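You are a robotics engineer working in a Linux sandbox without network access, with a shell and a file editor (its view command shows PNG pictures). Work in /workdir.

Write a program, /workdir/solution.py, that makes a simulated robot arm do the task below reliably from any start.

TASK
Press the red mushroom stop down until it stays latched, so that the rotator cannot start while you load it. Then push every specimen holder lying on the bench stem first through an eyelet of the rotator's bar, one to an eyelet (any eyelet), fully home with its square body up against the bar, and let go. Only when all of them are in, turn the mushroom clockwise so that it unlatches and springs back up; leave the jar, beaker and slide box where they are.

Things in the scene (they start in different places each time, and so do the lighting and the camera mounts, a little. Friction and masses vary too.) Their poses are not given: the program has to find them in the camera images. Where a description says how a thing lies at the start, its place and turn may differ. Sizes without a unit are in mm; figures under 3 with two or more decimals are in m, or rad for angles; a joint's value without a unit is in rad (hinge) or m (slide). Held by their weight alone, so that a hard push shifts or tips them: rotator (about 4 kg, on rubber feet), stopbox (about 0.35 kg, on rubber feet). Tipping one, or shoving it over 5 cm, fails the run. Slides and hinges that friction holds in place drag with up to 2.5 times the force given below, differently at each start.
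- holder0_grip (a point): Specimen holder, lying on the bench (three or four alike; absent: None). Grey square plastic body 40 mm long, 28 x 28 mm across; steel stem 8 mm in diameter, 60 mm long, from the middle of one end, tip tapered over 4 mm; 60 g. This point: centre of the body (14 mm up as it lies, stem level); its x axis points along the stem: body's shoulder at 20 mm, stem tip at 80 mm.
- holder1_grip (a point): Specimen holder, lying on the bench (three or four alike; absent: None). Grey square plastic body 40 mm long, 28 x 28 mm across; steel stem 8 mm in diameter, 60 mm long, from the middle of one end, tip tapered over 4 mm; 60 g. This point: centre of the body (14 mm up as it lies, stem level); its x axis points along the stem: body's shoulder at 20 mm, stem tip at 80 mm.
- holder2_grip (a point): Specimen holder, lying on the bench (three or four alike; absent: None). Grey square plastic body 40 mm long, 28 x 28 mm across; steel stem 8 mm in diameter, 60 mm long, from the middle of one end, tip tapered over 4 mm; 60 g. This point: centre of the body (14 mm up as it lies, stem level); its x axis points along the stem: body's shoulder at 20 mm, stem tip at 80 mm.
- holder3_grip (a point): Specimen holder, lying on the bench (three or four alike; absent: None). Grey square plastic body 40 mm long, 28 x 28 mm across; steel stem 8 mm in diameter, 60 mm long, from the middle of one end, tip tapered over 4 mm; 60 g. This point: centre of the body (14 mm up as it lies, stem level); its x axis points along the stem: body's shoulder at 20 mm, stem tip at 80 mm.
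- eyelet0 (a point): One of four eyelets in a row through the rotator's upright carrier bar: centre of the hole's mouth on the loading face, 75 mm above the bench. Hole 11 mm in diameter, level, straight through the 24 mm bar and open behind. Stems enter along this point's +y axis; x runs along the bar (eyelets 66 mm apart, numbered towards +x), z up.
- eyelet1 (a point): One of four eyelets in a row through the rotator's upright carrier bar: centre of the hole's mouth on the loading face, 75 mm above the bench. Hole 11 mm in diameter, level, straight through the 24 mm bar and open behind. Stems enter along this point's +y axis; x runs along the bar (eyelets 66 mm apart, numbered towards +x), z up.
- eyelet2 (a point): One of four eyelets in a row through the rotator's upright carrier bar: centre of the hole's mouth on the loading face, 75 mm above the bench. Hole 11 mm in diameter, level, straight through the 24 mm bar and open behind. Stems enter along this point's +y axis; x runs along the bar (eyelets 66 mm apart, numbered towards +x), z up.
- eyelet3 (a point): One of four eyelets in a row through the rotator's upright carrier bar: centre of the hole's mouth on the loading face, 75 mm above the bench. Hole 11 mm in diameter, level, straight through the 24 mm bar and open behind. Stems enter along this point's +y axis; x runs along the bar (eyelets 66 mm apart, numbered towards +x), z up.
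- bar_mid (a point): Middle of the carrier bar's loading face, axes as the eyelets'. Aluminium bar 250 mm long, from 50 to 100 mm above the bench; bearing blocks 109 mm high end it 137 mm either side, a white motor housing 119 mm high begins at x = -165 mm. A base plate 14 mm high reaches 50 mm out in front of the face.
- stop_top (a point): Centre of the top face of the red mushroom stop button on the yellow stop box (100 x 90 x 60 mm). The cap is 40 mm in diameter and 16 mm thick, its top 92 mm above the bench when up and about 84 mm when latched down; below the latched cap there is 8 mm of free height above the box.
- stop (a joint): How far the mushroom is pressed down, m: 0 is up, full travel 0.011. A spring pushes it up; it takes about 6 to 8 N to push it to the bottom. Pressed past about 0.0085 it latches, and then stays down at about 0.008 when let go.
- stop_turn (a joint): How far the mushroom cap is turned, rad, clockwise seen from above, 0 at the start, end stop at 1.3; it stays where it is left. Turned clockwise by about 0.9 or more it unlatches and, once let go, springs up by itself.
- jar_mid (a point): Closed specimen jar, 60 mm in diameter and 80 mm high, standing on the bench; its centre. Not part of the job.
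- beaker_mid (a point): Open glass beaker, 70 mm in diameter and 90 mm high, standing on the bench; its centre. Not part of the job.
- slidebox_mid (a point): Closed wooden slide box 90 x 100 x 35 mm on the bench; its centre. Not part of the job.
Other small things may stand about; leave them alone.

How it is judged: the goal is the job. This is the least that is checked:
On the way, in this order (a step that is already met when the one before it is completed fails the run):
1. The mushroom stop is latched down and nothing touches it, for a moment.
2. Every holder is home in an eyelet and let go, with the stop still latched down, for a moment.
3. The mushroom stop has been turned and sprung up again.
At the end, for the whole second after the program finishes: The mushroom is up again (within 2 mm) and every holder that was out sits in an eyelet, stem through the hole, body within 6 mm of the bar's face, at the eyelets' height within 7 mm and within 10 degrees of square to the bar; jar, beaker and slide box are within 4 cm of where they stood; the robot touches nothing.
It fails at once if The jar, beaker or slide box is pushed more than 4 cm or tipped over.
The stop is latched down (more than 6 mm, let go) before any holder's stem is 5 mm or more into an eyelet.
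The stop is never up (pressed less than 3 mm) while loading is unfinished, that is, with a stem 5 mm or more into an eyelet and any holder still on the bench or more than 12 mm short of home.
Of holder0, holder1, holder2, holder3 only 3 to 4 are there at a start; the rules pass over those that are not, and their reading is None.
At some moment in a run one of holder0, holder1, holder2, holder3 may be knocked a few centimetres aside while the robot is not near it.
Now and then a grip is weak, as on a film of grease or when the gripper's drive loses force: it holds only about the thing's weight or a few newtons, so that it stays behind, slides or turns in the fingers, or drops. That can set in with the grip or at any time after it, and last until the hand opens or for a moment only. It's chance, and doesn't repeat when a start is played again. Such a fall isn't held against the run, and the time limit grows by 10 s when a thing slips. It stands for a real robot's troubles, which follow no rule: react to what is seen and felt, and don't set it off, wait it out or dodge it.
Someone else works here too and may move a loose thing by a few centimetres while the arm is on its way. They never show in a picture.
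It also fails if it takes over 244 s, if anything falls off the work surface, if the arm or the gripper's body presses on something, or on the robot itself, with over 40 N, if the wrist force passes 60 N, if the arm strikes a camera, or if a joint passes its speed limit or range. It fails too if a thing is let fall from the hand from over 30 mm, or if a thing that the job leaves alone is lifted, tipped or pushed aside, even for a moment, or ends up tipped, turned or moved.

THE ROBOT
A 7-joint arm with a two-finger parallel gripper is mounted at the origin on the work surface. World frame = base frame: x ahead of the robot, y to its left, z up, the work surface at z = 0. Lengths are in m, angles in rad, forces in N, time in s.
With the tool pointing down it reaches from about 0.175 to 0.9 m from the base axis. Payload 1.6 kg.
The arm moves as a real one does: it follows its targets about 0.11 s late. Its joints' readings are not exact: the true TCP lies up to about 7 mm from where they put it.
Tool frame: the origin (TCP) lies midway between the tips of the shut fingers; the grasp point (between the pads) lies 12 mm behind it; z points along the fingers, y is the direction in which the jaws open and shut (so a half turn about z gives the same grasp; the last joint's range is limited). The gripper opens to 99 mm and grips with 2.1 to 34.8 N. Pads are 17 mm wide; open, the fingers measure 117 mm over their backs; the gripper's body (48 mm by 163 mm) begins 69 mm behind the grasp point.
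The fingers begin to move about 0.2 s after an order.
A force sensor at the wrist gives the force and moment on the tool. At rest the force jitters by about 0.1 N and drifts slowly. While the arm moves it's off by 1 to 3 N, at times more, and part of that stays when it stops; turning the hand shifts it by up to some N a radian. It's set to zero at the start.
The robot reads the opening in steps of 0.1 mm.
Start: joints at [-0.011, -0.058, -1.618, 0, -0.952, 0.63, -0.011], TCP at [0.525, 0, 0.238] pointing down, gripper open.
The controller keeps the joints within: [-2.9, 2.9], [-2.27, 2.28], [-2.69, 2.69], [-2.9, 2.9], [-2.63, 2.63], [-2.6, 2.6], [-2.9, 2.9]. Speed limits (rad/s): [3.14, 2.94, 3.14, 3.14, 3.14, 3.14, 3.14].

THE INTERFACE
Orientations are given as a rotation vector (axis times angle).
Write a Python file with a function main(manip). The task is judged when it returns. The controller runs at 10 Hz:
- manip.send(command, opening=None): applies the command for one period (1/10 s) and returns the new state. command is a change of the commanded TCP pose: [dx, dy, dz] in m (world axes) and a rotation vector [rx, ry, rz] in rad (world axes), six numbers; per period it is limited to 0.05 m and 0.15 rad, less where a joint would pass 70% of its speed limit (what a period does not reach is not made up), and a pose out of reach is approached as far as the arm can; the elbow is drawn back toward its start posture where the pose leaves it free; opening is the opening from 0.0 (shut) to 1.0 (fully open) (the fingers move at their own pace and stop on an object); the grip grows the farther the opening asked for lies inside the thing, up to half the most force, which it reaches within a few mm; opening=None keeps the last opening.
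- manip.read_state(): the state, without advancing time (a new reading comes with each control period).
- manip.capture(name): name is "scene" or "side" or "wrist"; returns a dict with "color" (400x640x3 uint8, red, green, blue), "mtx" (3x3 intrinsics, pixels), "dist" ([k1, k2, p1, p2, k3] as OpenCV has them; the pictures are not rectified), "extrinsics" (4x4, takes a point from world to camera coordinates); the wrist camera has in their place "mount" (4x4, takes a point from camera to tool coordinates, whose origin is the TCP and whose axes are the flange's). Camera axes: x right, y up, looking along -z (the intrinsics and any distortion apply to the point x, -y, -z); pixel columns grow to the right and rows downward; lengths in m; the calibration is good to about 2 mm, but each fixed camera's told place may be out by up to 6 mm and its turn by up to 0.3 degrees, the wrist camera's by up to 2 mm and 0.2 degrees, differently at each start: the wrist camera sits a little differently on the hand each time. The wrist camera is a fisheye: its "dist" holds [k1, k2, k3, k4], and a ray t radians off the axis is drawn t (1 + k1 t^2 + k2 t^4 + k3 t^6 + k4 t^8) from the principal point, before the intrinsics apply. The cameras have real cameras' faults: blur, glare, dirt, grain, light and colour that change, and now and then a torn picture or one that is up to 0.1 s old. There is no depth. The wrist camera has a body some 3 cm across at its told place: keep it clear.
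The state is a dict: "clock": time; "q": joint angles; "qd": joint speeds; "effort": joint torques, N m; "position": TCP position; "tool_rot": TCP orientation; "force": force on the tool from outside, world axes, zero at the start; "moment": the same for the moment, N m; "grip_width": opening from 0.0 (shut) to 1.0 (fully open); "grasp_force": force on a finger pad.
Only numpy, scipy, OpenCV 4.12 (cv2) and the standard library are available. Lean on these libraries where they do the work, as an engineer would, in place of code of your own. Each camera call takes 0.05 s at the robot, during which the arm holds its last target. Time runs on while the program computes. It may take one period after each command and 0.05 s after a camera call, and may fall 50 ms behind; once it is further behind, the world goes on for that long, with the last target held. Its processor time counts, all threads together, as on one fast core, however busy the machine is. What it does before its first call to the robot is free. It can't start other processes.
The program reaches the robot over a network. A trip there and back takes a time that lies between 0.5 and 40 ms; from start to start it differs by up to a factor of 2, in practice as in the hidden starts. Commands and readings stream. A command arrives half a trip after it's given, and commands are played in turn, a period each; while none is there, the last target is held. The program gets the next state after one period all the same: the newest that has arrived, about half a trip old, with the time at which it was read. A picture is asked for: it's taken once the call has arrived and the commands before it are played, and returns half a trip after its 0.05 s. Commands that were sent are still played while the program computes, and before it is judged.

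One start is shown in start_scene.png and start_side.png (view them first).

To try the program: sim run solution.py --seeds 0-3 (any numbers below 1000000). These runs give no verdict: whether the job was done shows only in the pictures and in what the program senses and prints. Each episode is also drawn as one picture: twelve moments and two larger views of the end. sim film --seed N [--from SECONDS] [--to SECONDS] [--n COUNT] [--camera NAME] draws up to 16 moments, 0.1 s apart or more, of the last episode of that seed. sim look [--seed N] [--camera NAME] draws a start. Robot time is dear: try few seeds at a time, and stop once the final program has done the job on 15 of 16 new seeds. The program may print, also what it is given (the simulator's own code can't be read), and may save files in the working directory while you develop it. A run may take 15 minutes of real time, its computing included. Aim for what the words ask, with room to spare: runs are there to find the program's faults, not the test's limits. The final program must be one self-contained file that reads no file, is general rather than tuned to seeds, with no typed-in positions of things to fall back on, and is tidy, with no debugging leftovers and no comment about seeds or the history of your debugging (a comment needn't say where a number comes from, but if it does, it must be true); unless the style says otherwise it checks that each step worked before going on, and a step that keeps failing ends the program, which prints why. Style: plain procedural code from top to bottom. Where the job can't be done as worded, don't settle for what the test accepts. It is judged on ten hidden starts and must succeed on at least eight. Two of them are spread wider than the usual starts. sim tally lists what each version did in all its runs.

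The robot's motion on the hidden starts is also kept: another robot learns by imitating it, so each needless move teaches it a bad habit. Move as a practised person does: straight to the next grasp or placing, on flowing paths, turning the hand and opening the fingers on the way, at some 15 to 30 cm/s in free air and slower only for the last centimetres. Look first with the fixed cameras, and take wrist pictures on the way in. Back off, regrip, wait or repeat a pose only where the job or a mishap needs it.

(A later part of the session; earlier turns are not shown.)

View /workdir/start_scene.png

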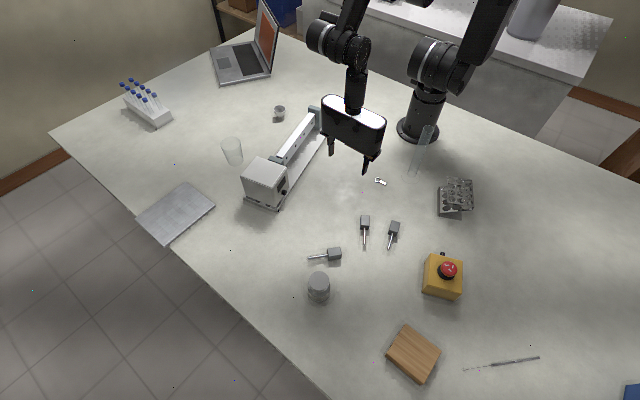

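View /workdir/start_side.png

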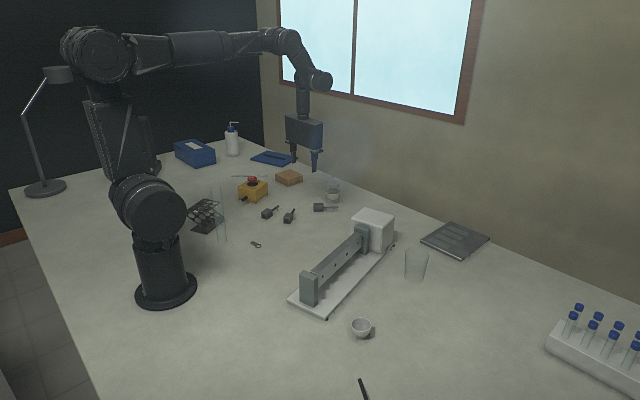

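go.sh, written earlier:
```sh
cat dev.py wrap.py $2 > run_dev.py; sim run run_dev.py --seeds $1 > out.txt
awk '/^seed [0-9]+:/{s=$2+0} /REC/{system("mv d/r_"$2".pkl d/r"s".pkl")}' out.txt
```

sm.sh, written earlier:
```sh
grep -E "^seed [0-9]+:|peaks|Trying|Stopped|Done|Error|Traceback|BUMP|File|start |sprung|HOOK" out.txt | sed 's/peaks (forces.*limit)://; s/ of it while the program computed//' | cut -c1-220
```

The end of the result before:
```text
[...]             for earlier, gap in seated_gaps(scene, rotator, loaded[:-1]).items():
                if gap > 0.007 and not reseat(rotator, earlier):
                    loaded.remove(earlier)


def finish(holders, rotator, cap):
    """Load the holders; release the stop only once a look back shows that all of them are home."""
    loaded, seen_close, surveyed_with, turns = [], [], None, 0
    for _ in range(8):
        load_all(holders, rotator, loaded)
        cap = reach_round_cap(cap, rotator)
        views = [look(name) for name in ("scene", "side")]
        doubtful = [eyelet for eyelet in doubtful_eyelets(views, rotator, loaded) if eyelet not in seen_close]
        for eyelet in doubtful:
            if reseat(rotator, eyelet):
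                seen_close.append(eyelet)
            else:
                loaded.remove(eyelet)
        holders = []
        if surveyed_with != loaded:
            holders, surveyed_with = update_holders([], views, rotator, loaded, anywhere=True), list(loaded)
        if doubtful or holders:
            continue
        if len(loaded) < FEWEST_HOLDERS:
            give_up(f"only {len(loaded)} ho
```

```bash
cd /workdir && wc -l dev.py && sed -n 1,620p dev.py
```

```bash
cd /workdir && cat v.py wrap.py go.sh sm.sh hook3.py ed.py
```

```text
1215 dev.py
"""Latch the stop, load every specimen holder into the rotator's bar, release the stop.

A thing's pose is [x, y, z, yaw, pitch]. Lengths are in m, except in tables scaled by MM.
"""
import itertools

import cv2
import numpy as np
from scipy.optimize import linear_sum_assignment
from scipy.spatial.transform import Rotation

cv2.setNumThreads(1)

# ---------------------------------------------------------------- shapes

MM = 0.001
UP = np.array([0.0, 0.0, 1.0])
# Boxes as (low corner, high corner). The rotator's origin is on the bench below bar_mid.
ROTATOR = MM * np.array([[(-125, 0, 50), (125, 24, 100)],          # bar
                         [(137, -12, 14), (157, 36, 109)],         # bearing blocks
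                         [(-157, -12, 14), (-137, 36, 109)],
                         [(-255, -43, 14), (-166, 67, 119)],       # motor housing
                         [(-260, -50, 4), (169, 80, 14)]])         # base plate
EYELETS = MM * np.array([(x, 0, 75) for x in (-99, -33, 33, 99)])
EYELET_RADIUS, BAR_DEPTH = 0.0055, 0.024
BODY = MM * np.array([[(-19.6, -13.6, -13.6), (19.6, 13.6, 13.6)]])     # as its rounded edges look
LOADED_BODY = MM * np.array([(-15, -44, -21), (15, 0, 13)])             # from its eyelet
HALF_BODY, SHOULDER, TIP, STEM_RADIUS, DISC_RADIUS = 0.014, 0.020, 0.080, 0.004, 0.009
SAG = 0.125                             # a released holder tips until its stem bears on both rims
CAP_RADIUS, CAP_UP, CAP_LATCHED, CAP_BOTTOMED = 0.020, 0.092, 0.084, 0.081
CAP_DOME = 0.008                        # from the cap's top down to where it is widest
COLLAR_RADIUS, COLLAR_HEIGHT = 0.025, 0.066
FEWEST_HOLDERS = 3
FULL_OPENING = 0.099
REACH = (0.2, 0.88)


def frame(pose):
    """4x4 transform from a thing's coordinates to the world's."""
    matrix = np.eye(4)
    matrix[:3, :3] = Rotation.from_euler("ZY", pose[3:5]).as_matrix()
    matrix[:3, 3] = pose[:3]
    return matrix


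def apply(matrix, points):
    return np.asarray(points) @ matrix[:3, :3].T + matrix[:3, 3]


def heading(yaw):
    return np.array([np.cos(yaw), np.sin(yaw), 0.0])


def wrap(angle):
    return (angle + np.pi) % (2 * np.pi) - np.pi


def distance(a, b):
    """Distance between two points or poses, seen from above."""
    return np.hypot(a[0] - b[0], a[1] - b[1])


def corners(box):
    return np.array(list(itertools.product(*np.transpose(box))))


def box_gap(points, box):
    """Smallest distance, seen from above, from the points to a box."""
    return np.linalg.norm((points - np.clip(points, *box))[:, :2], axis=1).min()


def tall_parts(loaded):
    """Boxes around the rotator above its plate and around the holders in the loaded eyelets."""
    return [*ROTATOR[:4], *(EYELETS[eyelet] + LOADED_BODY for eyelet in loaded)]


def gripper_boxes(width):
    """Boxes around the gripper's body, fingers and finger carriages, in tool coordinates."""
    boxes = [[(-24, -82, -150), (24, 82, -89)]]
    inner = width / MM / 2
    for side in (1, -1):
        boxes += [[(-9, side * inner, -45), (9, side * (inner + 9), 0)],
                  [(-13, side * inner, -75), (13, side * (inner + 10), -40)],
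                  [(-22, side * (inner + 1), -89), (22, side * (inner + 32), -75)]]
    return MM * np.sort(boxes, axis=1)


# ---------------------------------------------------------------- pictures

undistort_maps = {}


def project(matrix, points):
    scaled = apply(matrix, points)
    return scaled[..., :2] / scaled[..., 2:]


def back_project(view, pixels, height):
    """Where the rays through the pixels meet the level plane at the given height."""
    rays = np.insert(np.asarray(pixels, float), 2, 1, axis=-1) @ np.linalg.inv(view["P"][:, :3]).T
    return view["eye"] + rays * (height - view["eye"][2]) / rays[..., 2:]


def sample(image, pixels):
    """Bilinear values of the image at a 2-D array of pixels; zero outside it."""
    return cv2.remap(image, np.ascontiguousarray(pixels, np.float32), None, cv2.INTER_LINEAR)


def blank_out(view, matrix, boxes):
    """A copy of the view that ignores whatever lies in line with the boxes."""
    clear = view["clear"].copy()
    for box in boxes:
        hull = cv2.convexHull(np.int32(project(view["P"] @ matrix, corners(box)).round()))
        cv2.fillConvexPoly(clear, hull, 0)
        cv2.polylines(clear, [hull], True, 0, 2)
    return dict(view, clear=clear,
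                edges={kind: cv2.copyTo(field, clear) for kind, field in view["edges"].items()})


def relative(view, matrix):
    """The same view, in the coordinates of the frame that the matrix places in the world."""
    return dict(view, P=view["P"] @ matrix, eye=apply(np.linalg.inv(matrix), view["eye"]))


def edge_field(tone, knee):
    """The gradient, its length squashed to below 1 so that faint edges count as well."""
    slope = [cv2.Sobel(tone, -1, dx, 1 - dx, scale=0.125) for dx in (1, 0)]
    strength = cv2.magnitude(*slope) + knee
    return cv2.merge([part / strength for part in slope])


def make_view(name, picture, tool, width):
    """Undistort a picture and work out its projection and its brightness-independent edges."""
    mtx, size = np.asarray(picture["mtx"]), picture["color"].shape[1::-1]
    if name not in undistort_maps:
        lens = cv2.fisheye if name == "wrist" else cv2
        undistort_maps[name] = lens.initUndistortRectifyMap(
            mtx, np.asarray(picture["dist"]), np.eye(3), mtx, size, cv2.CV_32FC1)
    maps = undistort_maps[name]
    color = cv2.remap(np.float32(picture["color"]), *maps, cv2.INTER_LINEAR,
                      borderMode=cv2.BORDER_REPLICATE)
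    clear = cv2.remap(np.ones(size[::-1], np.uint8), *maps, cv2.INTER_NEAREST)
    to_camera = np.linalg.inv(tool @ picture["mount"]) if name == "wrist" else picture["extrinsics"]
    gray = cv2.GaussianBlur(cv2.cvtColor(color, cv2.COLOR_RGB2GRAY), (0, 0), 0.8)
    log = cv2.log(gray + 0.2 * float(gray.mean()) + 1)
    red, green, blue = cv2.split(cv2.GaussianBlur(color, (7, 7), 1.2) + 0.2 * float(gray.mean()))
    warmth = cv2.log((red + green) / (2 * blue))
    warmth -= np.median(warmth[::8, ::8])
    if name == "wrist":
        # From close by, shadows are softer than real edges, and not bluish like the holders.
        edges = dict(fine=edge_field(log, 0.02),
                     sharp=edge_field(log - 0.7 * cv2.GaussianBlur(log, (11, 11), 2.5), 0.02),
                     hue=edge_field(warmth, 0.012),
                     coarse=edge_field(cv2.GaussianBlur(log + 3 * warmth, (11, 11), 2.5), 0.03))
    else:
        edges = dict.fromkeys(("fine", "coarse"), edge_field(log, 0.06))
    coloured = cv2.erode(np.uint8(abs(warmth) > (0.3 if name == "wrist" else 0.15)), np.ones((7, 7)))
    clear[cv2.dilate(coloured, np.ones((9, 9))) > 0] = 0
    view = dict(name=name, color=color, log=log, warmth=warmth, clear=clear, tool=tool,
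                edges=edges,
                P=mtx @ np.diag([1, -1, -1]) @ to_camera[:3], eye=np.linalg.inv(to_camera)[:3, 3])
    return blank_out(view, tool, gripper_boxes(width))


# ---------------------------------------------------------------- matching outlines to pictures
# An outline is a list of (start, end, is_rim) in a thing's coordinates. A rim is expected to be
# darker on its left, going from start to end as the camera sees it; other edges may be either way.

def box_outline(box, eye, dark=False):
    """The edges of a box that face the eye."""
    outline = []
    for axis, i, j in itertools.product(range(3), (0, 1), (0, 1)):
        u, v = (axis + 1) % 3, (axis + 2) % 3
        sees_u, sees_v = (eye[u] > box[i, u]) == i, (eye[v] > box[j, v]) == j
        if sees_u or sees_v:
            ends = box.copy()
            ends[:, u], ends[:, v] = box[i, u], box[j, v]
            outline.append((*(ends if sees_u == (i == j) else ends[::-1]), dark and sees_u != sees_v))
    return outline


def holder_outline(eye):
    side = STEM_RADIUS * np.array([0, eye[2], -eye[1]]) / np.hypot(eye[1], eye[2])
    root, middle, neck, tip = np.outer([SHOULDER + 0.004, 0.05, TIP - 0.004, TIP], [1, 0, 0])
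    stem = [root - side, middle - side, neck - side, tip - side / 2,
            tip + side / 2, neck + side, middle + side, root + side]
    return box_outline(BODY[0], eye, dark=True) + [(a, b, True) for a, b in zip(stem, stem[1:])]


def crosswise_outline(eye):
    """The holder's edges that run square to its stem: they show how far it has slid or tipped."""
    return [(a, b, is_rim) for a, b, is_rim in holder_outline(eye) if abs(a[1] - b[1]) > 0.003]


def tilt_outline(eye):
    """The crosswise edges and, seen from behind, the disc on the rear face, which rounds as it tips."""
    angles = np.linspace(0, 2 * np.pi, 9) + np.pi / 8
    disc = np.column_stack([0 * angles - SHOULDER, DISC_RADIUS * np.cos(angles), DISC_RADIUS * np.sin(angles)])
    return crosswise_outline(eye) + [(a, b, False) for a, b in zip(disc, disc[1:]) if eye[0] < -SHOULDER]


def rotator_outline(eye):
    return [edge for box in ROTATOR for edge in box_outline(box, eye)]


def make_model(view, pose, outline_of, solids, spacing):
    """Points along the part of an outline that the view shows of a thing at about this pose."""
    matrix = frame(pose)
    eye = apply(np.linalg.inv(matrix), view["eye"])
    starts, ends, is_rim = map(np.array, zip(*outline_of(eye)))
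    counts = np.ceil(np.linalg.norm(ends - starts, axis=1) / spacing).astype(int)
    edge = np.repeat(np.arange(len(counts)), counts)
    along = (ends - starts)[edge]
    points = starts[edge] + along * np.concatenate([(np.arange(n) + 0.5) / n for n in counts])[:, None]
    # Slab test of each point's line of sight against the slightly shrunk solids.
    cuts = ((solids + [[3e-4], [-3e-4]])[:, :, None] - points) / (eye - points + 1e-9)
    enter, leave = cuts.min(1).max(2), cuts.max(1).min(2)
    shown = ~((enter < leave) & (leave > 0)).any(0)
    points, along, edge = points[shown], along[shown], edge[shown]
    step = project(view["P"] @ matrix, points + 0.01 * along) - project(view["P"] @ matrix, points)
    drawn_length = np.linalg.norm(step, axis=1)
    normals = step[:, ::-1] * [-1, 1] / drawn_length[:, None]
    share = np.sqrt(drawn_length) / counts[edge]        # the root lets short edges have a say
    weights = np.einsum("pk,pe->pke", normals * share[:, None], edge[:, None] == np.arange(len(counts)))
    return dict(points=points, normals=normals, is_rim=is_rim, on_rim=is_rim[edge],
                weights=np.float32(weights.reshape(-1, len(counts)) / share.sum()))


def project_poses(view, points, poses):
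    """Pixel columns and rows of a thing's points, one line of them for each pose."""
    turns = view["P"][:, :3] @ Rotation.from_euler("ZY", poses[:, 3:]).as_matrix()
    cameras = np.float32(np.dstack([turns, apply(view["P"], poses[:, :3])]))
    u, v, w = cameras.transpose(1, 0, 2) @ np.float32(np.insert(points, 3, 1, axis=1).T)
    return u / w, v / w


def match(view, model, poses, kinds=("fine",)):
    """For each pose, how well the picture's edges follow the model's: 0 to 1 for each kind of edge."""
    u, v = project_poses(view, model["points"], poses)
    scores = 0
    for kind in kinds:
        slopes = cv2.remap(view["edges"][kind], u, v, cv2.INTER_LINEAR)
        per_edge = slopes.reshape(len(poses), -1) @ model["weights"]
        scores += np.maximum(per_edge, -per_edge * np.where(model["is_rim"], 0.3, 1)).sum(1)
    return scores


def grid(steps, counts):
    """All pose offsets of up to counts steps either way."""
    counts = np.array(counts) * (np.array(steps) > 0)
    return (np.indices(2 * counts + 1).reshape(5, -1).T - counts) * steps


def refine(view, model, pose, steps, counts=2, rounds=4, kinds=("fine",)):
    """Coarse-to-fine grid search round a pose; returns the best pose and its match."""
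    for level in range(rounds):
        poses = pose + grid(np.array(steps) * 0.6 ** level, counts if level == 0 else 1)
        scores = match(view, model, poses, kinds)
        pose = poses[scores.argmax()]
    return pose, scores.max()


def peaks(image, size, count):
    """Pixels of the strongest positive local maxima."""
    rows, columns = np.nonzero((image == cv2.dilate(image, np.ones((size, size)))) & (image > 0))
    return np.column_stack([columns, rows])[np.argsort(-image[rows, columns])[:count]]


def in_reach(points):
    radius = np.hypot(points[..., 0], points[..., 1])
    return (radius > REACH[0]) & (radius < REACH[1]) & (points[..., 0] > 0)


# ---------------------------------------------------------------- finding the things

NO_SHADOW = ("sharp", "hue")                      # the wrist edges that shadows fool least
DOUBT = dict(scene=0.38, side=0.5, wrist=0.52)      # how much like a holder clutter can look


def dark_spots(view):
    """How much darker each pixel is than all of a small ring around it."""
    radius = 8 if view["name"] == "wrist" else 3
    ring = cv2.circle(np.zeros((2 * radius + 1,) * 2, np.uint8), (radius, radius), radius, 1)
    return np.clip(cv2.erode(view["log"], ring) - view["log"], 0, None) * view["clear"]


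def find_rotator(views):
    """Guess poses from pairs of dark spots an eyelet's pitch apart; the outline picks among them."""
    guesses, spots = [], [dark_spots(view) for view in views]
    for view, spot in zip(views, spots):
        points = back_project(view, peaks(spot, 7, 400), EYELETS[0, 2])
        points = points[in_reach(points)][:80]
        gaps = points[None] - points[:, None]
        for first, second in itertools.combinations(EYELETS[:, 0], 2):
            for i, j in np.argwhere(abs(np.linalg.norm(gaps, axis=2) - second + first) < 0.005):
                yaw = np.arctan2(gaps[i, j, 1], gaps[i, j, 0])
                middle = (points[i] + points[j] - (first + second) * heading(yaw)) / 2
                inward = heading(yaw + np.pi / 2)
                if (view["eye"] - middle) @ inward > 0:
                    middle -= BAR_DEPTH * inward
                guesses.append([middle[0], middle[1], 0, yaw, 0])
    guesses = np.array(guesses)
    turns = Rotation.from_euler("z", guesses[:, 3]).as_matrix()
    mouths = guesses[:, None, :3] + EYELETS @ turns.transpose(0, 2, 1)
    votes = 0
    for view, spot in zip(views, spots):
        behind = ((view["eye"] - guesses[:, :3]) * turns[:, :, 1]).sum(1, keepdims=True) > 0
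        pixels = project(view["P"], mouths + (BAR_DEPTH * behind * turns[:, :, 1])[:, None])
        slack = np.ones((17, 17) if view["name"] == "wrist" else (7, 7))
        votes += np.minimum(sample(cv2.dilate(spot, slack), pixels), 0.12).sum(1)
    best = (0, None)
    for guess in guesses[np.argsort(-votes)[:60]]:
        fits = [refine(view, make_model(view, guess, rotator_outline, ROTATOR, 0.02), guess,
                       [0.004, 0.004, 0, 0.015, 0], rounds=3) for view in views[:2]]
        score = np.mean([fit[1] for fit in fits])
        if score > best[0]:
            best = score, np.mean([fit[0] for fit in fits], axis=0)
    return best[1] if best[0] > 0.2 else give_up("no rotator in sight")


def holder_blobs(view):
    """Places on the bench that are darker than their surroundings over a holder body's width."""
    cell = 0.003
    to_bench = np.array([[cell, 0, 0], [0, cell, -REACH[1]], [0, 0, HALF_BODY], [0, 0, 1]])
    size = int(REACH[1] / cell), int(2 * REACH[1] / cell)
    log, clear = (cv2.warpPerspective(image, view["P"] @ to_bench, size,
                                     flags=cv2.INTER_LINEAR | cv2.WARP_INVERSE_MAP)
                 for image in (view["log"], view["clear"]))
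    dark = cv2.morphologyEx(log, cv2.MORPH_BLACKHAT, np.ones((27, 27))) * clear
    dark = cv2.morphologyEx(dark, cv2.MORPH_OPEN, cv2.getStructuringElement(cv2.MORPH_ELLIPSE, (7, 7)))
    cells = peaks(cv2.GaussianBlur(dark, (0, 0), 3) - cv2.blur(dark, (27, 27)) - 0.04, 11, 40)
    points = np.insert(cells, 2, 1, axis=1) @ to_bench[:3].T
    return points[in_reach(points)]


def holder_model(view, pose, spacing=0.004):
    return make_model(view, pose, holder_outline, BODY, spacing)


def track_holder(view, pose):
    """Refine the pose of a lying holder that is already known to a centimetre or two."""
    if view["name"] != "wrist":
        return refine(view, holder_model(view, pose), pose, [0.0025, 0.0025, 0, 0.06, 0], [9, 9, 0, 3, 0])
    pose, _ = refine(view, holder_model(view, pose, 0.008), pose, [0.0012, 0.0012, 0, 0.025, 0],
                     [10, 10, 0, 8, 0], 1, NO_SHADOW)
    # The body alone looks much the same at each quarter turn.
    turned = pose + np.outer(range(4), [0, 0, 0, np.pi / 2, 0])
    return max((refine(view, holder_model(view, guess), guess, [0.0008, 0.0008, 0, 0.016, 0], 3, 3,
                       NO_SHADOW) for guess in turned), key=lambda fit: fit[1])


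def fit_holder(view, point):
    """The best-matching holder lying near a point, at any yaw, and its match."""
    fits = []
    for yaw in np.arange(6) * np.pi / 3:
        pose = np.r_[point, yaw, 0]
        fits.append(refine(view, holder_model(view, pose, 0.014), pose,
                           [0.0035, 0.0035, 0, np.pi / 21, 0], [6, 6, 0, 3, 0], 1, ["coarse"]))
    fits.sort(key=lambda fit: -fit[1])
    return max((track_holder(view, pose) for pose, _ in fits[:2]), key=lambda fit: fit[1])


def evidence(view, pose):
    """Above zero if the view shows a holder lying there, below if not, zero if it cannot tell."""
    model, matrix = holder_model(view, pose), view["P"] @ frame(pose)
    pixels = project(matrix, model["points"])[None]
    shown = (sample(view["clear"], pixels)[0] > 0) & model["on_rim"]
    on_stem = model["points"][:, 0] > SHOULDER + MM
    if shown.sum() < 0.75 * model["on_rim"].sum() or not (shown & on_stem).any():
        return 0.0
    if view["name"] == "wrist":
        return max(match(view, model, pose[None], NO_SHADOW)[0] - DOUBT["wrist"], -0.15)
    rim = (sample(view["edges"]["fine"], pixels)[0] * model["normals"]).sum(1)
    rim[on_stem] *= np.sign(rim[on_stem].mean())        # a glinting stem is brighter than the bench
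    top_face = grid([0.006, 0.006, 0, 0, 0], [2, 1, 0, 0, 0])[None, :, :3] + [0, 0, 0.012]
    angles = np.linspace(0, 2 * np.pi, 40)
    around = np.dstack([0.03 + 0.075 * np.cos(angles), 0.045 * np.sin(angles), 0 * angles])
    top, bench = (sample(view["log"], project(matrix, points)) for points in (top_face, around))
    contrast = np.median(bench) - top.mean()
    mottle = (top.std() + np.median(abs(bench - np.median(bench)))) / max(contrast, 0.2)
    outline = min(rim[shown & ~on_stem].mean(), rim[shown & on_stem].mean() + 0.15)
    weakest = np.percentile(rim[shown & ~on_stem], 20)
    return max(outline + 0.5 * weakest - 0.5 * mottle - DOUBT[view["name"]], -0.15)


def find_holders(views, rotator, loaded, near=None, within=0.12):
    """Poses of the holders lying on the rotator's loading side, surest first."""
    views = [blank_out(view, frame(rotator), tall_parts(loaded)) for view in views]
    found, to_rotator = [], np.linalg.inv(frame(rotator))
    for view in views:
        points = holder_blobs(view)
        points = [point for point in points[apply(to_rotator, points)[:, 1] < 0]
                  if near is None or any(distance(point, pose) < within for pose in near)]
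        for point in points[:12]:
            if any(distance(point, pose) < 0.035 and sure > 0.25 for pose, sure in found):
                continue
            if box_gap(apply(to_rotator, [point]), ROTATOR[4]) == 0:
                point = back_project(view, project(view["P"], point), ROTATOR[4, 1, 2] + HALF_BODY)
            pose, _ = fit_holder(view, point)
            sure = evidence(view, pose)
            if sure > -0.12 and sure != 0:
                sure += sum(evidence(other, track_holder(other, pose)[0])
                            for other in views if other is not view)
            if sure > (0.1 if near is None else 0.04):
                found.append((pose, sure))
    holders = []
    for pose, _ in sorted(found, key=lambda fit: -fit[1]):
        if all(distance(pose, other) > 0.045 for other in holders):
            holders.append(pose)
    return holders


def match_eyelets(view, mouths, poses):
    """For each pose, how much the mouths differ from the bar's face beside them, dark or glinting."""
    along = MM * np.array([-11, -8.5, -6.5, 6.5, 8.5, 11, -4.7, -3.5, -2, 0, 2, 3.5, 4.7])
    points = [mouth + [x, 0, z] for mouth in mouths for z in (-0.002, 0, 0.002) for x in along]
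    rows = cv2.remap(view["log"], *project_poses(view, points, poses), cv2.INTER_LINEAR,
                     borderMode=cv2.BORDER_REPLICATE).reshape(len(poses), -1, len(along))
    on_face = abs(along) > EYELET_RADIUS
    odd = np.tanh(abs(rows - np.median(rows[..., on_face], axis=2, keepdims=True)) / 0.1)
    return odd[..., ~on_face].mean((1, 2)) - odd[..., on_face].mean((1, 2))


def track_rotator(view, pose, loaded, span):
    """Correct the rotator's pose by up to span from a wrist view.

    The long edges give the distance and the yaw, the empty eyelets the place along the bar. The
    height is fitted too and then dropped: it takes up the error in the camera's own height.
    """
    view, count = relative(view, frame(pose)), round(span / 0.002)
    body = make_model(view, np.zeros(5), rotator_outline, ROTATOR, 0.02)
    shift, score = refine(view, body, np.zeros(5), [0.002, 0.0005, 0, 0.005, 0],
                          [count, 4 * count, 0, min(count, 5), 0], 2)
    if score < 0.04:
        return pose
    shift[0] = 0
    shown = sample(view["clear"], project(view["P"], [EYELETS]))[0]
    mouths = [mouth for i, mouth in enumerate(EYELETS) if shown[i] and i not in loaded]
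    if mouths:
        shifts = shift + grid([0.0004, 0.0004, 0.001, 0, 0], [5 * count, 2, 3, 0, 0])
        holes = match_eyelets(view, mouths, shifts)
        best = (holes + 3 * match(view, body, shifts)).argmax()
        if holes[best] > 0.3:
            shift = shifts[best]
        TRACE("bar", shift * 1000, score, holes[best])
    return np.r_[apply(frame(pose), shift[:3])[:2], 0, pose[3] + shift[3], 0]


def rotator_in(view, pose, span):
    """The rotator's pose, within span of the given one, as a fixed camera has it."""
    model = make_model(view, pose, rotator_outline, ROTATOR, 0.012)
    count = round(span / 0.002)
    return refine(view, model, pose, [0.002, 0.002, 0, 0.015, 0], [count, count, 0, count // 5, 0], 5)[0]


def fit_held(view, guess, pitch_span):
    """A held holder's pose near the guess, in the frame of a perfect grasp, and its match."""
    across = make_model(view, guess, tilt_outline, BODY, 0.002)
    pose, score = refine(view, across, guess, [0.0005, 0, 0.001, 0, pitch_span / 7], [24, 0, 2, 0, 6], 3)
    pose, _ = refine(view, holder_model(view, pose), pose, [0, 0.0002, 0, 0, 0], 20, 2, NO_SHADOW)
    return pose, score


def fit_seated(view, rotator, eyelet):
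    """How far a released holder's shoulder is from the bar's face, and the match."""
    view = relative(view, frame(rotator))
    home = np.r_[EYELETS[eyelet] - [0, SHOULDER, 0.004], np.pi / 2, -SAG]
    bar = MM * np.array([[(23, -125, -22), (45, 125, 27)]])
    model = make_model(view, home, holder_outline, np.vstack([BODY, bar]), 0.003)
    model["is_rim"][:] = False          # the bar behind it may be the darker
    poses = home + grid([0.0008, 0.0004, 0, 0.025, 0], [4, 60, 0, 3, 0]) - [0, 0.02, 0, 0, 0]
    poses[:, 2] -= (home[1] - poses[:, 1]) * SAG
    scores = match(view, model, poses)
    TRACE("seated", view["name"], eyelet, (poses[scores.argmax()] - home) * 1000, scores.max())
    return home[1] - poses[scores.argmax(), 1], scores.max()


def find_cap(view, height):
    """Centre and rim of the red cap, its top taken to be at the given height; None if unseen."""
    red, green, blue = cv2.split(cv2.log(cv2.GaussianBlur(view["color"], (5, 5), 0.8)
                                         + 0.2 * float(view["color"].mean())))
    redness = red - green - 0.7 * np.maximum(green - blue, 0)
    redness -= np.median(redness[::8, ::8])
    best = (0, None)
    for seed in peaks(cv2.blur(redness, (9, 9)) - 0.08, 25, 12):
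        if not in_reach(back_project(view, seed, height)):
            continue
        low = np.maximum(seed - 90, 0)
        patch = redness[low[1]:seed[1] + 90, low[0]:seed[0] + 90]
        level = cv2.getRectSubPix(redness, (7, 7), seed.astype(float)).mean()
        contours, _ = cv2.findContours(np.uint8(patch > 0.5 * level), cv2.RETR_EXTERNAL,
                                       cv2.CHAIN_APPROX_NONE, offset=low.tolist())
        contour = max(contours, key=lambda c: cv2.pointPolygonTest(c, seed.astype(float), True))
        rim = back_project(view, cv2.convexHull(contour)[:, 0], height - CAP_DOME)
        centre, outer = cv2.minEnclosingCircle(np.float32(rim[:, :2] / MM))
        radius = np.sqrt(cv2.contourArea(np.float32(rim[:, :2] / MM)) / np.pi)
        if abs(radius * MM - CAP_RADIUS) < 0.008 and radius > 0.75 * outer and level > best[0]:
            best = level, (np.r_[np.multiply(centre, MM), height], rim)
    return best[1]


def cap_height(view):
    """The height of the cap's top, from its parallax against the black collar below it."""
    seen = find_cap(view, CAP_UP)
    if seen is None:
        return 0.0
    centre, rim = seen
    towards = (view["eye"] - centre) * [1, 1, 0] / distance(view["eye"], centre)
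    radii = np.arange(0.020, 0.040, 0.0002)
    spokes = Rotation.from_euler("z", np.linspace(-0.2, 0.2, 9)).apply(towards)
    foot = np.r_[centre[:2], COLLAR_HEIGHT] - 0.007 * towards
    profile = sample(view["log"], project(view["P"], foot + spokes[:, None] * radii[:, None])).mean(0)
    axis = foot + (radii[np.gradient(profile).argmax()] - COLLAR_RADIUS) * towards
    far_rim = rim[(rim @ towards).argmin()]
    share = ((view["eye"] - axis) @ towards + CAP_RADIUS) / ((view["eye"] - far_rim) @ towards)
    return view["eye"][2] + share * (far_rim[2] - view["eye"][2]) + CAP_DOME


# ---------------------------------------------------------------- moving the arm
# The hand always points down. Its pose is [x, y, z, yaw]: z is the TCP's height above the bench and
# yaw the direction in which the wrist camera sits. Moves are added up in a queue of per-period
# steps, so that overlapping moves and late corrections blend into one flowing path.

PERIOD = 0.1
SPEED, ACCELERATION = 0.26, 0.6
NEAR_SPEED = 0.065                      # slow enough to stop on a bump well within the force limits
METRES_PER_RADIAN = 0.2                 # a turn of the hand is timed like a move of this length
WRIST_RANGE = 2.8
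POINTING_DOWN = Rotation.from_rotvec([0, np.pi, 0])
# The joints put the TCP too low by about droop * (reach + DROOP_LEVER); touching the stop renews droop.
DROOP, DROOP_LEVER = 0.0063, 0.16

arm = {}


def give_up(reason):
    raise RuntimeError(reason)


def height_error(point):
    return arm["droop"] * (np.hypot(point[0], point[1]) + DROOP_LEVER)


def reachable_yaw(point, yaw):
    """The yaw, written within half a turn of the middle of the last joint's range at that point."""
    azimuth = np.arctan2(point[1], point[0])
    return azimuth + wrap(yaw - azimuth)


def hand():
    """The hand's measured pose."""
    position = np.asarray(arm["state"]["position"])
    ahead = Rotation.from_rotvec(arm["state"]["tool_rot"]).apply([-1, 0, 0])
    return np.r_[position + height_error(position) * UP,
                 reachable_yaw(position, np.arctan2(ahead[1], ahead[0]))]


def force():
    return np.array(arm["state"]["force"])


def grip_width():
    return arm["state"]["grip_width"] * FULL_OPENING


def look(name):
    picture = arm["manip"].capture(name)
    tool = np.eye(4)
    tool[:3, :3] = Rotation.from_rotvec(arm["state"]["tool_rot"]).as_matrix()
    tool[:3, 3] = hand()[:3]
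    if name == "wrist":
        picture = dict(picture, mount=frame([0, arm["camera_offset"], 0, 0, 0]) @ picture["mount"])
    return make_view(name, picture, tool, grip_width())


def step(change=(0, 0, 0, 0)):
    """Move the target for one period."""
    target = arm["target"] + change
    rise = change[2] - height_error(target) + height_error(arm["target"])
    arm["state"] = arm["manip"].send([change[0], change[1], rise, 0, 0, change[3]],
                                     arm["opening"] / FULL_OPENING)
    arm["target"] = target


def goal():
    """Where the queued moves end."""
    return arm["target"] + arm["queue"].sum(0)


def plan(pose, start=0, overlap=None, speed=SPEED):
    """Queue a straight move of the goal to pose; returns how many periods it takes.

    It begins after start periods, and no sooner than overlap periods before the queue's end.
    """
    change = pose - goal()
    length = np.linalg.norm(change * [1, 1, 1, METRES_PER_RADIAN])
    if length < 1e-5:
        return 0
    speed = min(speed, np.sqrt(length * ACCELERATION))
    shape = np.convolve(np.ones(int(np.ceil(length / speed / PERIOD))),
                        np.ones(int(np.ceil(speed / ACCELERATION / PERIOD + 0.5))))
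    if overlap is not None:
        start = max(start, len(arm["queue"]) - overlap)
    queue = np.pad(arm["queue"], [(0, max(0, start + len(shape) - len(arm["queue"]))), (0, 0)])
    queue[start:start + len(shape)] += np.outer(shape / shape.sum(), change)
    arm["queue"] = queue
    return len(shape)


def play(leave=0, guard=14.0, while_true=None):
    """Play the queue until leave periods remain.

    On a bump above guard newtons, or once while_true fails, stop short and return False.
    """
    unloaded = force()
    while len(arm["queue"]) > leave:
        change, arm["queue"] = arm["queue"][0], arm["queue"][1:]
        step(change)
        push = force() - unloaded
        unloaded += 0.1 * push          # the sensor's offset wanders as the hand moves and turns
```

```text
import dev,pickle,sys
from dev import *
from u import mos,br
np.set_printoptions(precision=3,suppress=True,linewidth=200)
dev.TRACE=lambda *a:None
_c={}
def rec(s):
    if s not in _c:_c.clear();_c[s]=pickle.load(open(f'd/r{s}.pkl','rb'))
    return _c[s]
def V(s,k):return make_view(*rec(s)[1][k][:4])
def g3(x):return np.dstack([np.clip(x,0,255).astype(np.uint8)]*3)

import pickle as _pk, hashlib as _h
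_log=[];_pics=[];_tr=[]
def TRACE(*a):
    np.set_printoptions(precision=3,suppress=True,linewidth=200)
    s='%.2f '%arm['state']['clock']+' '.join('%.4g'%x if isinstance(x,(float,np.floating)) else str(x.round(1) if isinstance(x,np.ndarray) and abs(x).max()>6.5 else x) for x in a)+' #%d'%(len(_pics)-1)
    _tr.append(s)
    if not a[0].startswith(' '):print(s)
_mv=make_view
def make_view(name,picture,tool,width):
    _pics.append((name,picture,tool,width,arm['state'],arm['manip'].read_state()));return _mv(name,picture,tool,width)
class _M:
    def __init__(s,m):s.m=m;s.capture=m.capture;s.read_state=m.read_state
    def send(s,c,o=None):
        r=s.m.send(c,HOOK(o));_log.append((c,o,r));return r
def HOOK(o):return o
_main=main
def main(m):
    try:_main(_M(m))
    finally:
        h=_h.md5(np.asarray(_pics[0][1]['extrinsics']).tobytes()).hexdigest()[:6]
        _pk.dump((_log,_pics[:90],_tr),open(f'd/r_{h}.pkl','wb'));print('REC',h)
cat dev.py wrap.py $2 > run_dev.py; sim run run_dev.py --seeds $1 > out.txt
awk '/^seed [0-9]+:/{s=$2+0} /REC/{system("mv d/r_"$2".pkl d/r"s".pkl")}' out.txt
grep -E "^seed [0-9]+:|peaks|Trying|Stopped|Done|Error|Traceback|BUMP|File|start |sprung|HOOK|Pushing" out.txt | sed 's/peaks (forces.*limit)://; s/ of it while the program computed//' | cut -c1-220

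_st=dict(n=0,w=0,done=set());_carry=carry;_push=push_in
def carry(*a):
    _st['n']+=1;_st['t0']=arm['state']['clock'];_st['in']=None;return _carry(*a)
def push_in(start,inward,*a):
    _st['in']=start.copy(),inward
    try:return _push(start,inward,*a)
    finally:_st['in']=None
def HOOK(o):
    kind=PLAN.get(_st['n'])
    if kind and _st['n'] not in _st['done'] and o==0:
        d=(hand()-_st['in'][0])[:3]@_st['in'][1]-.01 if _st['in'] else -1
        if kind[0]=='t' and arm['state']['clock']-_st['t0']>kind[1] or kind[0]=='d' and d>kind[1]:
            _st['done'].add(_st['n']);_st['w']=kind[3];_st['o']=kind[2];print('HOOK',kind,arm['state']['clock'])
    if _st['w']>0 and o==0:_st['w']-=1;return _st['o']/99
    _st['w']=0
    return o
PLAN={2:('d',.004,40,4),4:('d',-.002,40,4)}
s=open('dev.py').read()
def rep(a,b):
    global s
    assert a in s,a
    s=s.replace(a,b);open('dev.py','w').write(s)
def cut(a,b,new):
    global s
    i=s.index(a);j=s.index(b,i) if b else len(s);s=s[:i]+new+s[j:];open('dev.py','w').write(s)
```

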